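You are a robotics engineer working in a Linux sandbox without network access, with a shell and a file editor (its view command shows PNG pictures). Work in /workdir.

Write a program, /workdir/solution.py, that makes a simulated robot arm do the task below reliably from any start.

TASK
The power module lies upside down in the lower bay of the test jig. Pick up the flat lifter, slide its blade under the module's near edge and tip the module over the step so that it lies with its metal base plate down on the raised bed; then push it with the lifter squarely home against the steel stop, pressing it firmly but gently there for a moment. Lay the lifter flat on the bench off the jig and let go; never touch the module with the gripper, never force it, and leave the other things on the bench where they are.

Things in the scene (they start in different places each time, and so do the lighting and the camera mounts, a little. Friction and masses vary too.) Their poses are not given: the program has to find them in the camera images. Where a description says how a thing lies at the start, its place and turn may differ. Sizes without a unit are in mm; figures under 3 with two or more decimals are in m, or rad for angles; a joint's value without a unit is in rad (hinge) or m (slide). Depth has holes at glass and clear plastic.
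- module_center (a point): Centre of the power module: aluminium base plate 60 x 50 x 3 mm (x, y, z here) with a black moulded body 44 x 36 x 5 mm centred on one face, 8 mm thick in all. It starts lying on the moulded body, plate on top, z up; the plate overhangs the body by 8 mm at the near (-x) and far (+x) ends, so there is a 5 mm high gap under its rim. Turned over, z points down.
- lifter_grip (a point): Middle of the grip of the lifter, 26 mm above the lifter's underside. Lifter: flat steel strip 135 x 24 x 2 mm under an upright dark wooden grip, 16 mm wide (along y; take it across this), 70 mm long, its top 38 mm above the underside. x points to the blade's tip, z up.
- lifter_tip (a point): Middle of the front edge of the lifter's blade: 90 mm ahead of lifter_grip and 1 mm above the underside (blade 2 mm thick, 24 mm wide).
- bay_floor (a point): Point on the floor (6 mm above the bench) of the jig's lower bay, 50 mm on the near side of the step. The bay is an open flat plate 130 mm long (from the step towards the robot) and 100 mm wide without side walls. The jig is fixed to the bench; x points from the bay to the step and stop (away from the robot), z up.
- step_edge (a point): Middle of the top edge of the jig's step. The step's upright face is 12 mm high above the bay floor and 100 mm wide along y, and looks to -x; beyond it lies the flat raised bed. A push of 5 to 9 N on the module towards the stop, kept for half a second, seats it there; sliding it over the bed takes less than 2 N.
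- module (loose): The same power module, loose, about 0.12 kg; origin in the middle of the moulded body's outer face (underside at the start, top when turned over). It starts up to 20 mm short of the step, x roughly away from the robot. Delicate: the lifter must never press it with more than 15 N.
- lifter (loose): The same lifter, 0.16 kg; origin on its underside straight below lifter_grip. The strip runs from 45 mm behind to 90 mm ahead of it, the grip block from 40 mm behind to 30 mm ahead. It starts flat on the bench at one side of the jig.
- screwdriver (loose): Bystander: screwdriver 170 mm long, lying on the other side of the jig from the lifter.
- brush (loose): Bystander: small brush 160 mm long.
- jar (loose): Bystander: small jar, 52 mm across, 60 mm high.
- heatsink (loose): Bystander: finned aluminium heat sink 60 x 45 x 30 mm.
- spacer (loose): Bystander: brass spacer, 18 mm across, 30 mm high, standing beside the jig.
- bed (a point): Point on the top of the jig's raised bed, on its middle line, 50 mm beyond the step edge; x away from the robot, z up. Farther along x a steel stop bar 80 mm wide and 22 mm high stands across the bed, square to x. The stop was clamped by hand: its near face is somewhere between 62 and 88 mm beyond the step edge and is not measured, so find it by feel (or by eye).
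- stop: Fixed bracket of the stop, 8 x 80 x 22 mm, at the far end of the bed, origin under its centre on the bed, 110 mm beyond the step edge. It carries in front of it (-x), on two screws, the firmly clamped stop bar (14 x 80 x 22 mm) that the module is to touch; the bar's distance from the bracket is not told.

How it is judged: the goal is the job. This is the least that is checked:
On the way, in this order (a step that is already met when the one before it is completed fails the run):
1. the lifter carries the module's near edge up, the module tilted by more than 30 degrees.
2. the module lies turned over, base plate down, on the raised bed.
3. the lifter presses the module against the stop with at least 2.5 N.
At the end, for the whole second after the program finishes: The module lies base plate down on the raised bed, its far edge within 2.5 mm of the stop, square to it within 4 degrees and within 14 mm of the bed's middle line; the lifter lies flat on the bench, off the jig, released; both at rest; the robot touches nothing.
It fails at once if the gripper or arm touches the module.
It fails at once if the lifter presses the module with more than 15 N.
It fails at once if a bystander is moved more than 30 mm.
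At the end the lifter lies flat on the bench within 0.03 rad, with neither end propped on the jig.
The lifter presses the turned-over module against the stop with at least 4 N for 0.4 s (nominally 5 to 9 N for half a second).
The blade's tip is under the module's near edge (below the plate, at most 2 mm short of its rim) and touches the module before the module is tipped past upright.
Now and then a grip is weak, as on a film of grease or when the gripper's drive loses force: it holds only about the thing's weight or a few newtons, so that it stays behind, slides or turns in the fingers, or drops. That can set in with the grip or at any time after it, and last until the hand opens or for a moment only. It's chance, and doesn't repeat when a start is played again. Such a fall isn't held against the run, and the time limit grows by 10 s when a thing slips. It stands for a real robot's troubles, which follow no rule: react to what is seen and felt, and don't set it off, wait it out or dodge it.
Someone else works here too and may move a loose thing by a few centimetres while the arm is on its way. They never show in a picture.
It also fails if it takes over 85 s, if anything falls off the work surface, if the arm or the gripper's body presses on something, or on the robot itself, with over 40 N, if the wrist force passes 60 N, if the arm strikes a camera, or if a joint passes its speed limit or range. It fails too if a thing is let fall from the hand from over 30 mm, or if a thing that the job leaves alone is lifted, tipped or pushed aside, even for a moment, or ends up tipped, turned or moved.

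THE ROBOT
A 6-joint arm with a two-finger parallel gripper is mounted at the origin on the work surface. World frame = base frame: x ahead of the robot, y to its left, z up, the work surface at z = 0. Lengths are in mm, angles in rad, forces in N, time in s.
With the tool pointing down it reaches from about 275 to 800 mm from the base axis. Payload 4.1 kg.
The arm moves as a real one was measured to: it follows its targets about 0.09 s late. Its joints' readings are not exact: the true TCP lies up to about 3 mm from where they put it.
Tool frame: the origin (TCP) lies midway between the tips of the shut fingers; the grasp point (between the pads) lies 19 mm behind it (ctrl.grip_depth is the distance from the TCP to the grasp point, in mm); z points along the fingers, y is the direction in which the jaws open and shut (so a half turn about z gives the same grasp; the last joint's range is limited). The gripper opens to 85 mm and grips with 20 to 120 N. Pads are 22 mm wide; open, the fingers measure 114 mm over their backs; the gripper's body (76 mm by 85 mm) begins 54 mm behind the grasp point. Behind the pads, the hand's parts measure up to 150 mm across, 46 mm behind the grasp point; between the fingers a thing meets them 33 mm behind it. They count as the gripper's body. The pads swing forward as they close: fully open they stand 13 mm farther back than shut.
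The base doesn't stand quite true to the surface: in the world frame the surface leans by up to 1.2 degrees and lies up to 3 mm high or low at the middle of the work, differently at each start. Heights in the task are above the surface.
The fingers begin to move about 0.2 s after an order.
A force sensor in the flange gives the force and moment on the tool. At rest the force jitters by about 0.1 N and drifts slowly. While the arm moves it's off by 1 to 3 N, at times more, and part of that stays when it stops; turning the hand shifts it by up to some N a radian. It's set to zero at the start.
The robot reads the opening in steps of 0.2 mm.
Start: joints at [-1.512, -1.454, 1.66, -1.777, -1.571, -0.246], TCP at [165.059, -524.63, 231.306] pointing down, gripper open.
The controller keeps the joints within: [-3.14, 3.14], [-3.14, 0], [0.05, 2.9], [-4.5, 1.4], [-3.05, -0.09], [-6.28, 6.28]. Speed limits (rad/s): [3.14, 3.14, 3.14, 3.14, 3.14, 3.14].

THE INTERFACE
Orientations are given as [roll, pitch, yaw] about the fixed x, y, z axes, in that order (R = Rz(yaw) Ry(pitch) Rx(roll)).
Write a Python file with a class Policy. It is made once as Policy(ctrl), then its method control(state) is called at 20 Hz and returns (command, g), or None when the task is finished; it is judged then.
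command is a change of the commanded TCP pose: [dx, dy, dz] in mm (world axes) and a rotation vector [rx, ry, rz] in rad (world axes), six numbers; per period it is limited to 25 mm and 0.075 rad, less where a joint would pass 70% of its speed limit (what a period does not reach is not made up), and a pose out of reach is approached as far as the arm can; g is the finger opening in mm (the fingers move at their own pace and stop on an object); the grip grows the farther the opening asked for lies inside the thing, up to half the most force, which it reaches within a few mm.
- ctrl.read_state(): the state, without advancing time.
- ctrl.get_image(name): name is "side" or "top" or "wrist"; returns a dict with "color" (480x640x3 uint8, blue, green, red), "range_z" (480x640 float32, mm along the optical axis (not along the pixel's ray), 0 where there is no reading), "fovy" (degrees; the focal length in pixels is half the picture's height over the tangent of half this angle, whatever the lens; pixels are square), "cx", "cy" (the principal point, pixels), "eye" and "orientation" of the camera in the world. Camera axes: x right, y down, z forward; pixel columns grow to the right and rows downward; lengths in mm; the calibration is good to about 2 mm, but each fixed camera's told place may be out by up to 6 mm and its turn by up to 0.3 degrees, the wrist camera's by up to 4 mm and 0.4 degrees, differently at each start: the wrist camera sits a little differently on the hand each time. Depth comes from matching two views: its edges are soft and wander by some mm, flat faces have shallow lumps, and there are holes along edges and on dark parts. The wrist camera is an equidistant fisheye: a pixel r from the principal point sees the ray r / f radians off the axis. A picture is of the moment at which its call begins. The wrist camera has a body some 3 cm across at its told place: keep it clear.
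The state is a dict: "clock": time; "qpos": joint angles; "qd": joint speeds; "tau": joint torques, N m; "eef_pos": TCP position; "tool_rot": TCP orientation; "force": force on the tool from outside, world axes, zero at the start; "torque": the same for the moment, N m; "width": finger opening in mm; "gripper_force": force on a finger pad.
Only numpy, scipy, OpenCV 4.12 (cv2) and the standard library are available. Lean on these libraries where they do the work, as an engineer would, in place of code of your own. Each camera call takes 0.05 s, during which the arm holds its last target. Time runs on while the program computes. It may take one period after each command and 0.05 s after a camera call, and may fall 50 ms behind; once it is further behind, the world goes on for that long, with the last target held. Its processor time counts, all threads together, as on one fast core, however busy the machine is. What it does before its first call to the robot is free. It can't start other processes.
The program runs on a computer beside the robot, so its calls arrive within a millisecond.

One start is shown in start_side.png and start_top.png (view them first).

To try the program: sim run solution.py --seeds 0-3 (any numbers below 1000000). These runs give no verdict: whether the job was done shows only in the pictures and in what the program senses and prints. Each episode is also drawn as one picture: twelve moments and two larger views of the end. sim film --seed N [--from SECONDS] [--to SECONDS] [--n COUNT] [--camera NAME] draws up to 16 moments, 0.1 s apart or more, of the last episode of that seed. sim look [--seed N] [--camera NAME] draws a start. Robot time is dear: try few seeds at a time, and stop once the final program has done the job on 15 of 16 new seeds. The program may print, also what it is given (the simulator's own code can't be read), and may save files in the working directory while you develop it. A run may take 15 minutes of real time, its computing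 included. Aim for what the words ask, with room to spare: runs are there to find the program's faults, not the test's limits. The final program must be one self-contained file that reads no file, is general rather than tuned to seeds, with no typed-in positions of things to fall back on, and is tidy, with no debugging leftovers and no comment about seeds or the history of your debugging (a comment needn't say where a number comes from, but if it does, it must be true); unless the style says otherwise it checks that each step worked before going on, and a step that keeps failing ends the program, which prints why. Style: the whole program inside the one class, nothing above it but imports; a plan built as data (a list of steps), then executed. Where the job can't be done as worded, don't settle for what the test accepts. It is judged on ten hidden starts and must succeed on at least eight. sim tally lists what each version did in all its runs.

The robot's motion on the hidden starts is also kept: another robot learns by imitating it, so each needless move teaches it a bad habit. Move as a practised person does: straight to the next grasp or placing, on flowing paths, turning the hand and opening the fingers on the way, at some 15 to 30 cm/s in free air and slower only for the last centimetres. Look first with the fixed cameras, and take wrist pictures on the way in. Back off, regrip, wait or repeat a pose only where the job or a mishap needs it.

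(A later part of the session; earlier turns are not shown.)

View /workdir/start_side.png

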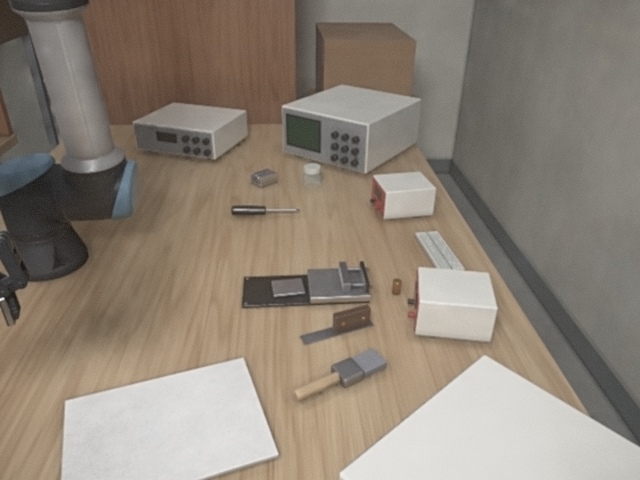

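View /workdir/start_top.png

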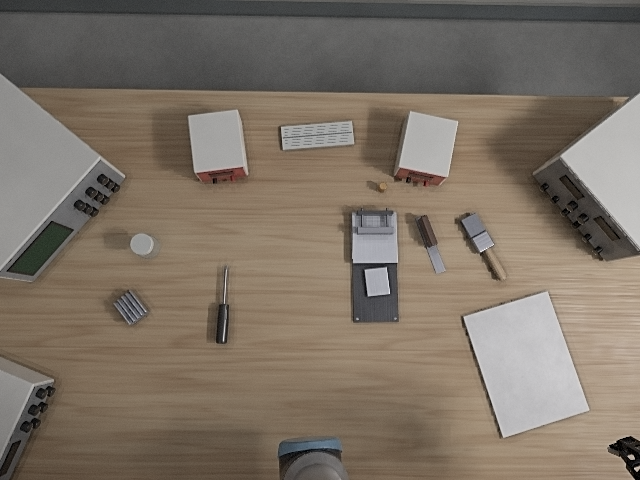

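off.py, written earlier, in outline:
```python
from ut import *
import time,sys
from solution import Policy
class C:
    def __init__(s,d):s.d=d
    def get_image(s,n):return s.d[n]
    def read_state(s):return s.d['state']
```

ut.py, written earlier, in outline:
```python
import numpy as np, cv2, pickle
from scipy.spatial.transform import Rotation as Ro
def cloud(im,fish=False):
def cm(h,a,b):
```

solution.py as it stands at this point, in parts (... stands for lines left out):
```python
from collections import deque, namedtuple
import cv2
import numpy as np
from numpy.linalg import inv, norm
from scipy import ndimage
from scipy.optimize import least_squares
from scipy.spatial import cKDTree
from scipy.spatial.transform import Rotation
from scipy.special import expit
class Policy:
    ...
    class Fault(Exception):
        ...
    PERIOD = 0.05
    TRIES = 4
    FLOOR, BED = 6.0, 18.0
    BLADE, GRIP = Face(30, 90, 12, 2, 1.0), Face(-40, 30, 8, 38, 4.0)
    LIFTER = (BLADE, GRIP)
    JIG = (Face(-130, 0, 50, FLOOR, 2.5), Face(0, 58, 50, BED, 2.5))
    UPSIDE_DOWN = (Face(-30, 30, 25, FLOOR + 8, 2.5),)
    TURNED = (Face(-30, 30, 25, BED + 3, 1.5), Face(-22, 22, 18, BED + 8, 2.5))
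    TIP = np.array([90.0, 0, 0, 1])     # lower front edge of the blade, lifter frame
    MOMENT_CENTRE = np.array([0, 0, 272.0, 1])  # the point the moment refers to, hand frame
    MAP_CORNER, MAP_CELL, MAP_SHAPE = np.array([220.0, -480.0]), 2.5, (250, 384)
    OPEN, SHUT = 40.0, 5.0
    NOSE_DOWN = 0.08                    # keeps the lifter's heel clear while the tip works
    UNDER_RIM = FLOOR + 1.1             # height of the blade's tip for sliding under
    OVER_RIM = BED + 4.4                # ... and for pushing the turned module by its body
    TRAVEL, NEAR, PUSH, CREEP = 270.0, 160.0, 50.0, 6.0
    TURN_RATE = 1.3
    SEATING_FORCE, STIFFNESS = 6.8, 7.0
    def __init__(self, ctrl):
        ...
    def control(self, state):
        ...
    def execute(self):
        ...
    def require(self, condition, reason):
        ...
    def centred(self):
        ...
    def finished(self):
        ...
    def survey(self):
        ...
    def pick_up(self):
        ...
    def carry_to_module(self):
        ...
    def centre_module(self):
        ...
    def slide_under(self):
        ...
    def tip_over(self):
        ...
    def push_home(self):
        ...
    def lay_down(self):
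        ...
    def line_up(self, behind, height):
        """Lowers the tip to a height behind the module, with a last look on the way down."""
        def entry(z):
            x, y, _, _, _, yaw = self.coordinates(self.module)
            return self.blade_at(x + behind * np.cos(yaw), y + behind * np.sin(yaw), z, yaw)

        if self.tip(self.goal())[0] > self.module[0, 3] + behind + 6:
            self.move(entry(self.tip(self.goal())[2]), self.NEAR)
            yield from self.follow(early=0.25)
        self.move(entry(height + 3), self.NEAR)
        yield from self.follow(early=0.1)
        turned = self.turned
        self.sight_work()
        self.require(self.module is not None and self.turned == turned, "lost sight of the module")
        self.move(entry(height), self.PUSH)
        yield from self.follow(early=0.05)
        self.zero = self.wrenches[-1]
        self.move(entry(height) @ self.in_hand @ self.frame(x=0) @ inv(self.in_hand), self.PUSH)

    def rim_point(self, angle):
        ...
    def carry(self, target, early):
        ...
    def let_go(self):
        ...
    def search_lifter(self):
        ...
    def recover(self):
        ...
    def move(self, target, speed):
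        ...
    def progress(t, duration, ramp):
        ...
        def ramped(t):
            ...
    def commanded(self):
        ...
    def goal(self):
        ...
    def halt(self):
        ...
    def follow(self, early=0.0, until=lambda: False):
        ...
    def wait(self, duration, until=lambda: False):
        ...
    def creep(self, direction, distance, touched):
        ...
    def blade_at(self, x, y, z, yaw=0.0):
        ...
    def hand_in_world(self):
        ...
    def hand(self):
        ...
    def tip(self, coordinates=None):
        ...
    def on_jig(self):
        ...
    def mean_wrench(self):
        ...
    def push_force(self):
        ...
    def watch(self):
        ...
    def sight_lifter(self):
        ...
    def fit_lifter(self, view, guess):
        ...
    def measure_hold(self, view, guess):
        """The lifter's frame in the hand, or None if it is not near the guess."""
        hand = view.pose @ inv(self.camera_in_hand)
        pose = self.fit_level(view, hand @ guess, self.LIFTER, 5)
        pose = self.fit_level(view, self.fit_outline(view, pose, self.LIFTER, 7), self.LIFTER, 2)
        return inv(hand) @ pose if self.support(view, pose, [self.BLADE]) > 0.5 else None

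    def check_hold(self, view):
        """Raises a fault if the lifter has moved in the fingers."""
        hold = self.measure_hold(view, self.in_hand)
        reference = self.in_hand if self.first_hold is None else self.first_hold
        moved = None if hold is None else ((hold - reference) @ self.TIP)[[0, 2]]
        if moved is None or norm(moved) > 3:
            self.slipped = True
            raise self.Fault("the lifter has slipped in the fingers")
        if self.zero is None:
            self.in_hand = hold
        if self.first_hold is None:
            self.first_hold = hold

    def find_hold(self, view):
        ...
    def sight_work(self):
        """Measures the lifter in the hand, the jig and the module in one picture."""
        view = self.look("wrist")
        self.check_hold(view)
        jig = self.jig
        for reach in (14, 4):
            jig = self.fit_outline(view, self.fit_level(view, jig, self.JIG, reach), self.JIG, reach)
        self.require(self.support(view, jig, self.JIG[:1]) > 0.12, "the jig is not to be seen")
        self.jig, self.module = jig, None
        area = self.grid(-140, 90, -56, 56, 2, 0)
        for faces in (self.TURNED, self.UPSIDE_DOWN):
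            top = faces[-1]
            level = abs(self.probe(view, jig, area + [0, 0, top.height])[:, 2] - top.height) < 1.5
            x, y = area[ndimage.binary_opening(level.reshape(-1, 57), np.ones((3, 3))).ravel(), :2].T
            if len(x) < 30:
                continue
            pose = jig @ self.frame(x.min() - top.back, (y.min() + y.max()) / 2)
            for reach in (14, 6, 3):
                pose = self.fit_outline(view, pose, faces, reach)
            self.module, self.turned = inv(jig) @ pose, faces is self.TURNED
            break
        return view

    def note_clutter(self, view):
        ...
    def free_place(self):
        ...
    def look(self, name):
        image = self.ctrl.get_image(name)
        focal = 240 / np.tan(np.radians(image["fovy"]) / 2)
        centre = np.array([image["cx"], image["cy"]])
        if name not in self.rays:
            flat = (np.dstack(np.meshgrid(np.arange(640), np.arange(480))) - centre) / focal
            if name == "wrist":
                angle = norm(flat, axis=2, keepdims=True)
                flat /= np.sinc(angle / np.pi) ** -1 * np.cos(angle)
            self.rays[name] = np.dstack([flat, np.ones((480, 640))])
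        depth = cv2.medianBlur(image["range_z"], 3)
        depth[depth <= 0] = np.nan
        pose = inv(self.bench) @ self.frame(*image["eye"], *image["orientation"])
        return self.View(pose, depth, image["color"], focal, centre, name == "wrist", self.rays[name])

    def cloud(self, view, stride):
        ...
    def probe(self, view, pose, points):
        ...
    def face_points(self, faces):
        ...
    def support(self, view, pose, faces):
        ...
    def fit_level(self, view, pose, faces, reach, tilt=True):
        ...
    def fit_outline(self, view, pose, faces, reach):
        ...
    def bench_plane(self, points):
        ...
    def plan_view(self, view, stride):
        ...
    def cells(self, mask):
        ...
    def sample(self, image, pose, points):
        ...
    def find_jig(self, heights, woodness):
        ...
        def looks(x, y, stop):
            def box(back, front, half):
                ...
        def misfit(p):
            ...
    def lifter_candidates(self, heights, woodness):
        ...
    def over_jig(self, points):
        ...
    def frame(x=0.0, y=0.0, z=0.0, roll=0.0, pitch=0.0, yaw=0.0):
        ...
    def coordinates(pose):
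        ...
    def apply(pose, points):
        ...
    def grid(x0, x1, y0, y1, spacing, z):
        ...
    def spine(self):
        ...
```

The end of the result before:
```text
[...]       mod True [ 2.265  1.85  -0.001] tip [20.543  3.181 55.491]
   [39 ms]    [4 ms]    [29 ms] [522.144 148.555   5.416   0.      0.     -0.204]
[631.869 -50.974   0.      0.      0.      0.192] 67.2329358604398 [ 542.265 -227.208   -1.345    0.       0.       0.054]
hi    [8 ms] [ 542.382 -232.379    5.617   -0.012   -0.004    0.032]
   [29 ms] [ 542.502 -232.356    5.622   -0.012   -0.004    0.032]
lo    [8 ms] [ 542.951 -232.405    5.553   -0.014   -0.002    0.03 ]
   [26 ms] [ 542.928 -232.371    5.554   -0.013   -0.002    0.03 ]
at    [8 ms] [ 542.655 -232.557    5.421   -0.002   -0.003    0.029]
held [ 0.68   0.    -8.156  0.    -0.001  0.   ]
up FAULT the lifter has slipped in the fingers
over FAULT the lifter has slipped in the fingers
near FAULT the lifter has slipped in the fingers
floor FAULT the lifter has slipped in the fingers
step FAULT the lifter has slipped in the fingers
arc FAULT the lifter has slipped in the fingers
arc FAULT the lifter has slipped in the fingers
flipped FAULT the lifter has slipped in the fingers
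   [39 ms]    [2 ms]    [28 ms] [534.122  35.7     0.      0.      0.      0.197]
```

```bash
cd /workdir; cat > t5.py <<'E'
from off import *
d=pickle.load(open(f'data/c0.pkl','rb'))
np.set_printoptions(precision=1,linewidth=220)
for fn in ('log/e463.pkl','log/e541.pkl'):
    log,ims,_=pickle.load(open(fn,'rb'));d['top']=ims[0][1];c=C(d);p=Policy(c);list(p.survey());c.d=e=dict(d)
    for n,im,st in ims[1:]:
        e['wrist']=im;p.state=st;v=p.look('wrist')
        if n=='hi':p.sight_lifter()
        if n=='held':p.sight_lifter();H=np.linalg.inv(p.hand())@p.lifter;print(p.coordinates(H))
        if n in('held','up','near','floor','step'):
            T=v.pose@np.linalg.inv(p.camera_in_hand)@H;o=np.arange(-5,5.1,.5)
            for nm,pts in (('tip',[[[90+a,y,2] for a in o] for y in range(-8,9,2)]),('gf',[[[30+a,y,38] for a in o] for y in range(-4,5,2)]),('L',[[[x,12+a,2] for a in o] for x in range(55,80,2)])):
                print(n,nm,np.nanmedian(p.probe(v,T,np.array(pts,float))[...,2],0))
            pts=np.array([[30,0,z] for z in range(6,38,3)],float);print(n,'face',p.probe(v,T,pts)[:,0])
E
python3 t5.py 2>&1 | grep -v Warn
```

```text
[-1.9 -1.2 -9.2 -0.  -0.   0. ]
held tip [ 2.1  1.9  2.   1.8  2.1  2.1  2.3  2.   1.7  1.1  0.5 -0.  -0.   0.1  0.  -0.  -0.1 -0.  -0.1 -0.1 -0.1]
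held gf [37.8 38.  37.9 37.8 37.8 37.7 37.6 37.4 37.2 36.9 36.7 36.2 35.7 34.9 34.2 33.4 32.1 30.6 29.  28.  26.5]
held L [ 2.   2.   2.   2.1  2.2  2.1  2.1  2.1  2.   1.6  1.2  0.4  0.2  0.1  0.   0.  -0.1  0.1  0.1  0.1 -0. ]
held face [29.9 30.  30.1 30.1 30.3 30.  30.2 30.4 30.1 30.7 29.9]
up tip [  1.8   1.8   1.7   1.7   1.9   2.    1.8   1.2  -4.  -20.  -47.9 -61.6 -63.6 -63.9 -63.9 -63.9 -63.8 -63.8 -63.9 -63.9 -63.8]
up gf [37.5 37.5 37.7 37.9 38.  37.8 37.8 37.4 37.2 36.9 36.8 36.3 35.6 35.1 34.4 33.3 31.9 30.9 29.8 28.8 27.2]
up L [  2.    2.    1.9   1.9   2.    2.1   1.9   1.7   1.    0.5  -4.9 -54.  -62.  -63.1 -63.5 -63.6 -63.7 -63.8 -63.9 -63.8 -63.7]
up face [ nan 30.  30.1 30.  30.1 30.2 30.3 30.6 30.5 30.6 30. ]
near tip [  2.    2.3   2.2   2.2   2.    2.    1.9   1.4  -0.5  -5.3  -9.2 -10.8 -10.9 -10.9 -10.8 -10.7 -10.8 -10.7 -10.8 -10.7 -10.8]
near gf [37.9 37.9 38.  38.1 37.9 37.6 37.5 37.6 37.2 37.  36.7 36.2 35.7 35.  34.  33.2 32.3 30.8 29.6 28.5 27.1]
near L [  2.    2.1   2.    2.1   2.1   2.1   2.1   1.9   1.2  -1.1  -5.3 -10.7 -12.8 -13.5 -13.8 -13.9 -13.7 -13.7 -13.8 -13.4 -13.5]
near face [29.5 29.8 30.  30.1 30.3 30.5 30.3 30.4 30.4 30.6 29.9]
floor tip [2.6 2.7 2.8 2.7 2.6 2.7 2.8 2.6 2.5 2.  1.4 1.  0.9 0.9 0.9 1.1 1.1 0.9 1.  1.  1.2]
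floor gf [38.  38.1 38.2 38.  38.  38.  37.8 37.6 37.4 37.1 36.7 36.1 35.6 34.9 34.  32.9 31.6 30.3 29.  27.7 26.9]
floor L [ 2.5  2.7  2.7  2.6  2.6  2.4  2.5  2.5  2.3  1.6  0.6 -0.5 -1.4 -1.4 -1.6 -1.7 -1.6 -1.6 -1.7 -1.7 -1.7]
floor face [29.6 30.  30.2 30.5 30.7 30.7 30.3 30.  30.2 30.3 29.8]
step tip [7.9 8.  8.  8.  7.9 8.2 8.1 8.1 8.3 8.3 8.2 8.3 8.5 8.4 8.4 8.4 8.5 8.6 8.6 8.7 8.8]
step gf [38.  38.2 38.1 37.9 38.2 37.9 37.8 37.5 37.3 36.9 36.6 36.4 35.8 34.8 34.  32.8 31.9 30.6 29.1 27.6 26.9]
step L [ 2.3  2.2  2.4  2.4  2.3  2.3  2.2  2.1  1.9  0.9 -0.3 -1.3 -1.7 -1.9 -1.9 -2.2 -2.2 -2.4 -2.4 -2.5 -2.3]
step face [29.4 30.  30.3 30.3 30.5 30.3 30.3 30.  30.2 30.5 30. ]
[ 0.7  2.9 -8.3  0.  -0.   0. ]
held tip [ 2.1  2.1  2.2  2.1  2.   1.8  1.8  1.7  1.7  1.   0.3  0.  -0.1 -0.3 -0.4 -0.1 -0.2 -0.1 -0.2 -0.3 -0.3]
held gf [38.1 38.2 38.  37.8 37.9 37.8 37.6 37.4 36.8 36.5 35.8 35.3 34.2 33.1 31.9 30.9 29.4 28.3 27.4 26.1 24.6]
held L [ 2.   1.9  2.   1.9  2.   2.   2.   1.8  1.8  1.6  0.9  0.3 -0.1 -0.1 -0.1 -0.2 -0.2 -0.2 -0.  -0.1 -0.1]
held face [29.1 29.5 29.4 29.5 29.7 29.5 29.6 29.7 29.7 29.5 29.3]
up tip [  1.9   1.8   1.9   1.9   1.9   1.9   1.8   0.9  -4.  -21.1 -46.1 -61.8 -63.8 -64.3 -64.5 -64.7 -64.6 -64.5 -64.7 -64.7 -64.6]
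up gf [37.9 37.9 38.  37.8 37.8 37.6 37.5 37.2 36.9 36.6 36.1 35.3 34.5 33.4 32.3 30.5 29.7 28.4 27.3 25.7 24.5]
up L [  1.8   1.8   1.8   1.9   1.8   1.8   1.7   1.5   0.5  -7.6 -30.6 -55.7 -63.1 -64.3 -64.6 -64.7 -64.5 -64.7 -64.8 -64.9 -64.7]
up face [29.2 29.5 29.7 29.6 29.7 29.4 29.2 29.4 29.5 29.6 29.4]
near tip [  2.1   2.1   1.9   2.1   2.    1.9   1.8   1.3  -0.1  -4.1  -9.3 -11.4 -12.1 -12.4 -12.3 -12.2 -12.3 -12.1 -11.9 -12.  -11.9]
near gf [37.8 37.9 37.8 37.9 37.8 37.5 37.5 37.4 37.1 36.5 35.8 35.  34.2 33.2 32.1 30.8 29.6 28.8 27.8 26.2 24.8]
near L [  2.    2.    2.    2.    1.9   1.9   1.8   1.6   1.   -1.6  -8.7 -13.  -14.2 -15.2 -15.  -14.9 -14.7 -14.6 -14.6 -14.7 -14.8]
near face [29.2 29.8 29.9 29.7 29.6 29.5 29.7 29.9 29.9 29.6 29.4]
floor tip [2.8 2.5 2.6 2.7 2.7 2.8 2.9 2.6 2.4 2.1 1.5 1.2 0.9 0.7 0.8 0.9 1.  1.  1.2 1.3 1.5]
floor gf [38.2 38.2 38.2 38.1 38.1 37.8 37.6 37.4 37.  36.5 35.9 35.1 34.2 33.  32.  30.7 29.8 28.8 27.8 26.5 25.3]
floor L [ 2.5  2.5  2.4  2.4  2.4  2.5  2.7  2.6  2.4  1.8  1.1  0.  -1.1 -1.3 -1.3 -1.4 -1.4 -1.4 -1.5 -1.4 -1.4]
floor face [29.2 29.7 29.8 29.7 29.5 29.6 29.5 29.6 29.7 29.4 29.5]
step tip [7.9 8.  8.  8.1 8.1 8.2 8.1 8.1 8.2 8.2 8.4 8.3 8.3 8.4 8.5 8.6 8.5 8.6 8.5 8.7 8.8]
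step gf [38.  38.  37.9 37.8 37.6 37.6 37.6 37.2 36.8 36.3 35.8 35.  34.3 33.4 32.4 31.  29.8 28.3 27.4 25.8 24. ]
step L [ 2.   2.1  2.   2.   2.   1.9  1.9  1.9  1.8  0.9 -0.4 -1.3 -2.2 -2.3 -2.1 -2.  -2.1 -2.4 -2.2 -2.1 -1.8]
step face [29.  29.2 29.3 29.5 29.5 29.3 29.3 29.5 29.7 29.8 29.5]
```

```bash
cd /workdir; sed -i 's/^C=np.array.*/C=np.array(list(itertools.product([.1,.13,.16,.2,.3],[60,150,250,320,400],[0.],[57.],np.radians([112,135]))))/; s/int(1.6\/dt)/int(1.1\/dt)/' s2.py; python3 s2.py
python3 - <<'E'
s=open('solution.py').read()
a=s.index('        pose = self.fit_level(view, hand @ guess, self.LIFTER, 5)');b=s.index('    def check_hold')
s=s[:a]+'''        pose = self.fit_level(view, hand @ guess, self.LIFTER, 5)
        pose = self.fit_outline(view, pose, [self.BLADE], 7)
        front = self.probe(view, pose, self.grid(10, 30, -4, 4, 2, self.GRIP.front)[:, ::-1])[:, 0]
        if np.isfinite(front).mean() < 0.3:
            return None
        pose = pose @ self.frame(np.nanmedian(front) - self.GRIP.front)
        pose = self.fit_level(view, pose, self.LIFTER, 2)
        if self.support(view, pose, [self.BLADE]) < 0.5:
            return None
        # The pads fix roll and yaw; the sideways place is best seen at the middle of the blade.
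        x, y, z, _, pitch, _ = self.coordinates(inv(hand) @ pose @ self.frame(60))
        return self.frame(x, y, z, pitch=pitch) @ self.frame(-60)

'''+s[b:]
s=s.replace("        self.move(entry(height) @ self.in_hand @ self.frame(x=0) @ inv(self.in_hand), self.PUSH)\n","")
s=s.replace("flat /= np.sinc(angle / np.pi) ** -1 * np.cos(angle)","flat *= np.sinc(angle / np.pi) / np.cos(angle)")
open('solution.py','w').write(s)
E
OMP_NUM_THREADS=1 python3 off.py | tail -n +9
```

```text
gap 0
[[ 79.9  29.4  99.6 106.9  27.6]
 [ 26.7  29.1  29.1  28.1  25.4]
 [ 28.8  28.3  26.4  25.4  23.8]
 [ 25.6  25.4  24.8  24.4  23.1]
 [ 23.5  23.3  22.8  22.2  21.5]]
[[171. 180. 173. 174. 180.]
 [180. 180. 180. 180. 180.]
 [180. 180. 180. 180. 180.]
 [180. 180. 180. 180. 180.]
 [180. 180. 180. 180. 180.]]
gap 3
[[ 79.9  29.4  99.6 106.9  27.6]
 [ 26.7  29.1  29.1  28.1  25.4]
 [ 28.8  28.3  26.4  25.4  23.8]
 [ 25.6  25.4  24.8  24.4  23.1]
 [ 23.5  23.3  22.8  22.2  21.5]]
[[171. 180. 173. 174. 180.]
 [180. 180. 180. 180. 180.]
 [180. 180. 180. 180. 180.]
 [180. 180. 180. 180. 180.]
 [180. 180. 180. 180. 180.]]
[565.826  31.423   0.      0.      0.     -0.218] 83.43128362549058 [464.104 261.466  -1.056   0.      0.      2.685]
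hi    [15 ms] [463.104 257.167   5.027   0.002  -0.001   2.753]
   [41 ms] [463.07  257.035   5.027   0.002  -0.001   2.752]
lo    [11 ms] [462.387 257.299   4.41    0.004  -0.001   2.746]
   [39 ms] [462.589 257.266   4.414   0.004  -0.001   2.747]
at    [10 ms] [462.412 258.189   4.002   0.001  -0.001   2.755]
held [-1.042  0.    -8.764  0.    -0.001  0.   ]
up    [5 ms] [-1.665  0.781 -9.169  0.     0.     0.   ]
over    [29 ms] [-1.534  0.49  -9.194  0.    -0.001  0.   ] [559.503  31.984   5.031   0.006   0.002  -0.212] 
      mod False [-37.439   2.018   0.016] tip [-91.122   4.597  56.953]
near    [33 ms] [-1.678  0.993 -9.146  0.    -0.     0.   ] [559.488  31.883   5.129   0.005  -0.003  -0.21 ] 
      mod False [-37.253   2.037   0.022] tip [-91.215   4.137  17.296]
floor    [33 ms] [-1.399  1.176 -9.117  0.    -0.007  0.   ] [559.364  31.713   4.711   0.007  -0.     -0.209] 
      mod False [-37.262   2.244   0.018] tip [-90.536   4.532   5.89 ]
step    [24 ms] [-1.705  0.925 -9.118  0.    -0.002  0.   ] [560.243  31.708   4.991   0.006  -0.002  -0.205] 
      mod False [-84.   2.   0.] tip [-52.923   3.836   5.915]
arc    [5 ms] [-1.642  0.673 -9.223  0.    -0.001  0.   ]
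arc    [5 ms] [-1.594  1.067 -9.15   0.    -0.     0.   ]
flipped    [30 ms] [-1.602  0.879 -9.166  0.    -0.     0.   ] [559.252  31.821   5.41    0.006  -0.002  -0.206] 
      mod True [ 2.267  1.844 -0.002] tip [21.735  2.852 55.436]
   [45 ms]    [6 ms]    [32 ms] [523.616 149.694   5.41    0.      0.     -0.224]
[631.869 -50.974   0.      0.      0.      0.192] 67.2329358604398 [ 542.265 -227.208   -1.345    0.       0.       0.054]
hi    [16 ms] [ 542.382 -232.379    5.617   -0.012   -0.004    0.032]
   [40 ms] [ 542.502 -232.356    5.622   -0.012   -0.004    0.032]
lo    [12 ms] [ 542.951 -232.405    5.553   -0.014   -0.002    0.03 ]
   [38 ms] [ 542.928 -232.371    5.554   -0.013   -0.002    0.03 ]
at    [13 ms] [ 542.655 -232.557    5.421   -0.002   -0.003    0.029]
held [ 0.68   0.    -8.156  0.    -0.001  0.   ]
up FAULT the lifter has slipped in the fingers
over FAULT the lifter has slipped in the fingers
near FAULT the lifter has slipped in the fingers
floor FAULT the lifter has slipped in the fingers
step FAULT the lifter has slipped in the fingers
arc FAULT the lifter has slipped in the fingers
arc FAULT the lifter has slipped in the fingers
flipped FAULT the lifter has slipped in the fingers
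   [48 ms]    [4 ms]    [37 ms] [534.122  35.7     0.      0.      0.      0.197]
```

```bash
cd /workdir; python3 - <<'E'
s=open('solution.py').read()
s=s.replace("pose = self.fit_level(view, hand @ guess, self.LIFTER, 5)","pose = self.fit_level(view, hand @ guess, [self.BLADE], 5)")
s=s.replace('''            level = abs(self.probe(view, jig, area + [0, 0, top.height])[:, 2] - top.height) < 1.5
''','''            seen = self.probe(view, jig, area + [0, 0, top.height])
            x, y, z = self.apply(lifter_from_jig, seen).T
            level = (abs(seen[:, 2] - top.height) < 1.5) & ((x > 92) | (abs(y) > 14) | (z < -3))
''')
s=s.replace('''        area = self.grid(-140, 90, -56, 56, 2, 0)
''','''        lifter_from_jig = inv(self.in_hand) @ self.camera_in_hand @ inv(view.pose) @ jig
        area = self.grid(-140, 90, -56, 56, 2, 0)
''')
open('solution.py','w').write(s)
E
OMP_NUM_THREADS=1 python3 off.py | tail -n 19
cat > dbg_tail.py <<'E'

import pickle as _pk
_Base=Policy
class Policy(_Base):
    def __init__(s,c):
        s.log=[];s.ims=[];s.tag='';s.notes=[]
        gi=c.get_image
        class W:
            read_state=staticmethod(c.read_state)
            @staticmethod
            def get_image(n):
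                im=gi(n);s.ims.append((s.tag,n,im,s.state));return im
        super().__init__(W)
        def wrap(st):
            def act():
                s.tag=st.act.__name__
                yield from st.act()
            return st._replace(act=act)
        s.plan=[wrap(st) for st in s.plan]
    def sight_work(s):
        v=super().sight_work();r=lambda a:np.round(a,2).tolist()
        print(' %.1f %s hold'%(s.state['clock'],s.tag),r(s.coordinates(s.in_hand)[:3]),'jig',r(s.coordinates(s.jig)[:3]),r(np.degrees(s.coordinates(s.jig)[3:])),'mod',None if s.module is None else r(s.coordinates(s.module)[[0,1,5]]*[1,1,57.3]),s.turned,'tip',r(s.tip()))
        return v
    def sight_lifter(s):
        super().sight_lifter();print(' %.1f lifter'%s.state['clock'],np.round(s.coordinates(s.lifter),2).tolist(),'hand z %.0f'%s.hand()[2,3])
    def tip_over(s):
        print(' step contact',s.tip().round(2));yield from super().tip_over()
    def hook(s,st,r):return r
    def control(s,st):
        r=s.hook(st,super().control(st))
        h=s.in_hand is not None
        s.log.append((s.tag,st,s.sent[:3,3].copy(),s.tip() if h else np.full(3,np.nan),s.push_force() if h and s.zero is not None else 0))
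        if r is None:_pk.dump((s.log,s.ims,s.bench,s.jig),open('/workdir/log/r%d_%d.pkl'%(s.jig[0,3],s.jig[1,3]),'wb'));print(' log r%d_%d'%(s.jig[0,3],s.jig[1,3]))
        return r
E
cat > pl.py <<'E'
from ut import *
import sys
log,ims,B,jig=pickle.load(open('log/%s.pkl'%sys.argv[1],'rb'))
J=(B@jig)[:3,:3];g=lambda k:np.array([l[1][k] for l in log]);t=g('clock')
v=np.r_[0,np.linalg.norm(np.diff(g('eef_pos'),axis=0),axis=1)/np.diff(t)]
plot(t,[('F',g('force')@J),('push',[l[4] for l in log]),('speed,q6',np.c_[v,abs(g('qd')[:,5])*100]),('w,gf',np.c_[g('width'),g('gripper_force')]),('tip',np.nan_to_num(np.array([l[3] for l in log])).clip(-100,80)),('z',g('eef_pos')[:,2])],[l[0] for l in log],'a.png',Hh=200)
E
cat solution.py dbg_tail.py > dbg.py; sim run dbg.py --seeds 0-1
```

```text
flipped    [24 ms] [-1.635  0.571 -9.153  0.    -0.     0.   ] [559.252  31.821   5.41    0.006  -0.002  -0.206] 
      mod True [ 2.267  1.844 -0.002] tip [21.696  2.544 55.44 ]
   [44 ms]    [5 ms]    [29 ms] [523.517 149.4     5.41    0.      0.     -0.224]
[631.869 -50.974   0.      0.      0.      0.192] 67.2329358604398 [ 542.265 -227.208   -1.345    0.       0.       0.054]
hi    [8 ms] [ 542.382 -232.379    5.617   -0.012   -0.004    0.032]
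   [26 ms] [ 542.502 -232.356    5.622   -0.012   -0.004    0.032]
lo    [7 ms] [ 542.951 -232.405    5.553   -0.014   -0.002    0.03 ]
   [27 ms] [ 542.928 -232.371    5.554   -0.013   -0.002    0.03 ]
at    [7 ms] [ 542.655 -232.557    5.421   -0.002   -0.003    0.029]
held [ 0.68   0.    -8.156  0.    -0.001  0.   ]
up FAULT the lifter has slipped in the fingers
over FAULT the lifter has slipped in the fingers
near FAULT the lifter has slipped in the fingers
floor FAULT the lifter has slipped in the fingers
step FAULT the lifter has slipped in the fingers
arc FAULT the lifter has slipped in the fingers
arc FAULT the lifter has slipped in the fingers
flipped FAULT the lifter has slipped in the fingers
   [39 ms]    [4 ms]    [32 ms] [534.122  35.7     0.      0.      0.      0.197]
seed 0: ran (20.59 s, 0.09 s of it while the program computed)
  peaks (forces smoothed over 0.04 s; joint_speed as a share of its limit): {'wrist_N': 6.68, 'joint_speed': 0.37}
  printed:
     3.5 lifter [462.25, 256.25, 4.88, -0.01, -0.0, 2.75] hand z 121
     4.0 lifter [462.94, 257.51, 4.66, -0.0, -0.0, 2.76] hand z 96
     8.0 carry_to_module hold [-2.24, -0.36, -12.61] jig [559.72, 32.44, 4.91] [0.36, 0.03, -11.62] mod [-37.25, 1.53, 0.23] False tip [-78.07, 9.96, 36.5]
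     8.3 slide_under hold [-2.07, -0.41, -12.62] jig [559.52, 32.01, 4.85] [0.48, -0.04, -11.7] mod [-37.1, 1.95, 0.36] False tip [-76.08, 1.87, 20.32]
     step contact [-52.25   1.94   6.88]
     12.5 tip_over hold [-2.21, -0.42, -12.6] jig [559.6, 32.05, 5.25] [0.3, -0.12, -11.59] mod [1.69, 1.5, -0.13] True tip [-28.46, 1.8, 44.45]
     12.8 push_home hold [-2.17, -0.32, -12.64] jig [559.76, 31.93, 5.01] [0.43, -0.03, -11.65] mod [1.4, 1.5, -0.54] True tip [-35.38, 1.92, 32.3]
     16.6 push_home hold [-2.12, -0.4, -12.64] jig [559.09, 31.54, 5.1] [0.37, -0.08, -11.85] mod [52.29, 1.16, -0.25] True tip [18.29, 0.54, 25.27]
    Pressed with 6.8 N at 82.3 mm from the step (seen: 84.1); 1.2 mm off the middle, -0.3 deg askew.
     18.9 lifter [450.0, -53.22, 4.95, 0.01, -0.01, -0.21] hand z 87
    Done after 19.3 s.
     log r559_31
seed 1: ran (18.02 s, 0.12 s of it while the program computed)
  peaks (forces smoothed over 0.04 s; joint_speed as a share of its limit): {'wrist_N': 6.72, 'joint_speed': 0.17}
  printed:
     2.3 lifter [542.17, -231.74, 5.39, 0.01, -0.0, 0.02] hand z 123
     2.8 lifter [542.67, -232.6, 5.32, -0.02, -0.0, 0.04] hand z 97
     5.1 carry_to_module hold [-2.32, 3.67, -12.21] jig [631.9, -55.12, 4.57] [-0.33, -0.0, 11.68] mod [-42.95, 5.27, 0.87] False tip [-80.61, -1.01, 38.0]
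     5.5 slide_under hold [-2.41, 3.65, -12.27] jig [632.09, -55.15, 4.55] [-0.1, -0.02, 11.88] mod [-43.21, 5.39, 1.12] False tip [-81.86, 6.12, 16.01]
     step contact [-52.76   5.45   6.92]
     9.8 tip_over hold [-2.38, 3.61, -12.24] jig [631.62, -55.6, 4.75] [-0.16, -0.06, 11.73] mod [1.88, 5.01, 0.01] True tip [-28.21, 5.71, 44.33]
     10.1 push_home hold [-2.56, 3.57, -12.22] jig [631.91, -55.52, 4.68] [-0.19, -0.03, 11.7] mod [1.96, 5.17, 0.08] True tip [-35.25, 5.15, 32.22]
     14.0 push_home hold [-2.51, 3.62, -12.29] jig [631.58, -55.76, 4.75] [-0.19, -0.08, 11.78] mod [39.69, 3.71, 0.34] True tip [4.96, 2.18, 25.35]
    Pressed with 6.8 N at 69.7 mm from the step (seen: 68.2); 3.7 mm off the middle, 0.3 deg askew.
     16.4 lifter [548.71, 38.67, 4.06, -0.01, -0.0, 0.21] hand z 87
    Done after 16.7 s.
     log r631_-55
seed 0 drawn, picture: /workdir/pics/film_12_0.png
seed 1 drawn, picture: /workdir/pics/film_12_1.png
2 run
```

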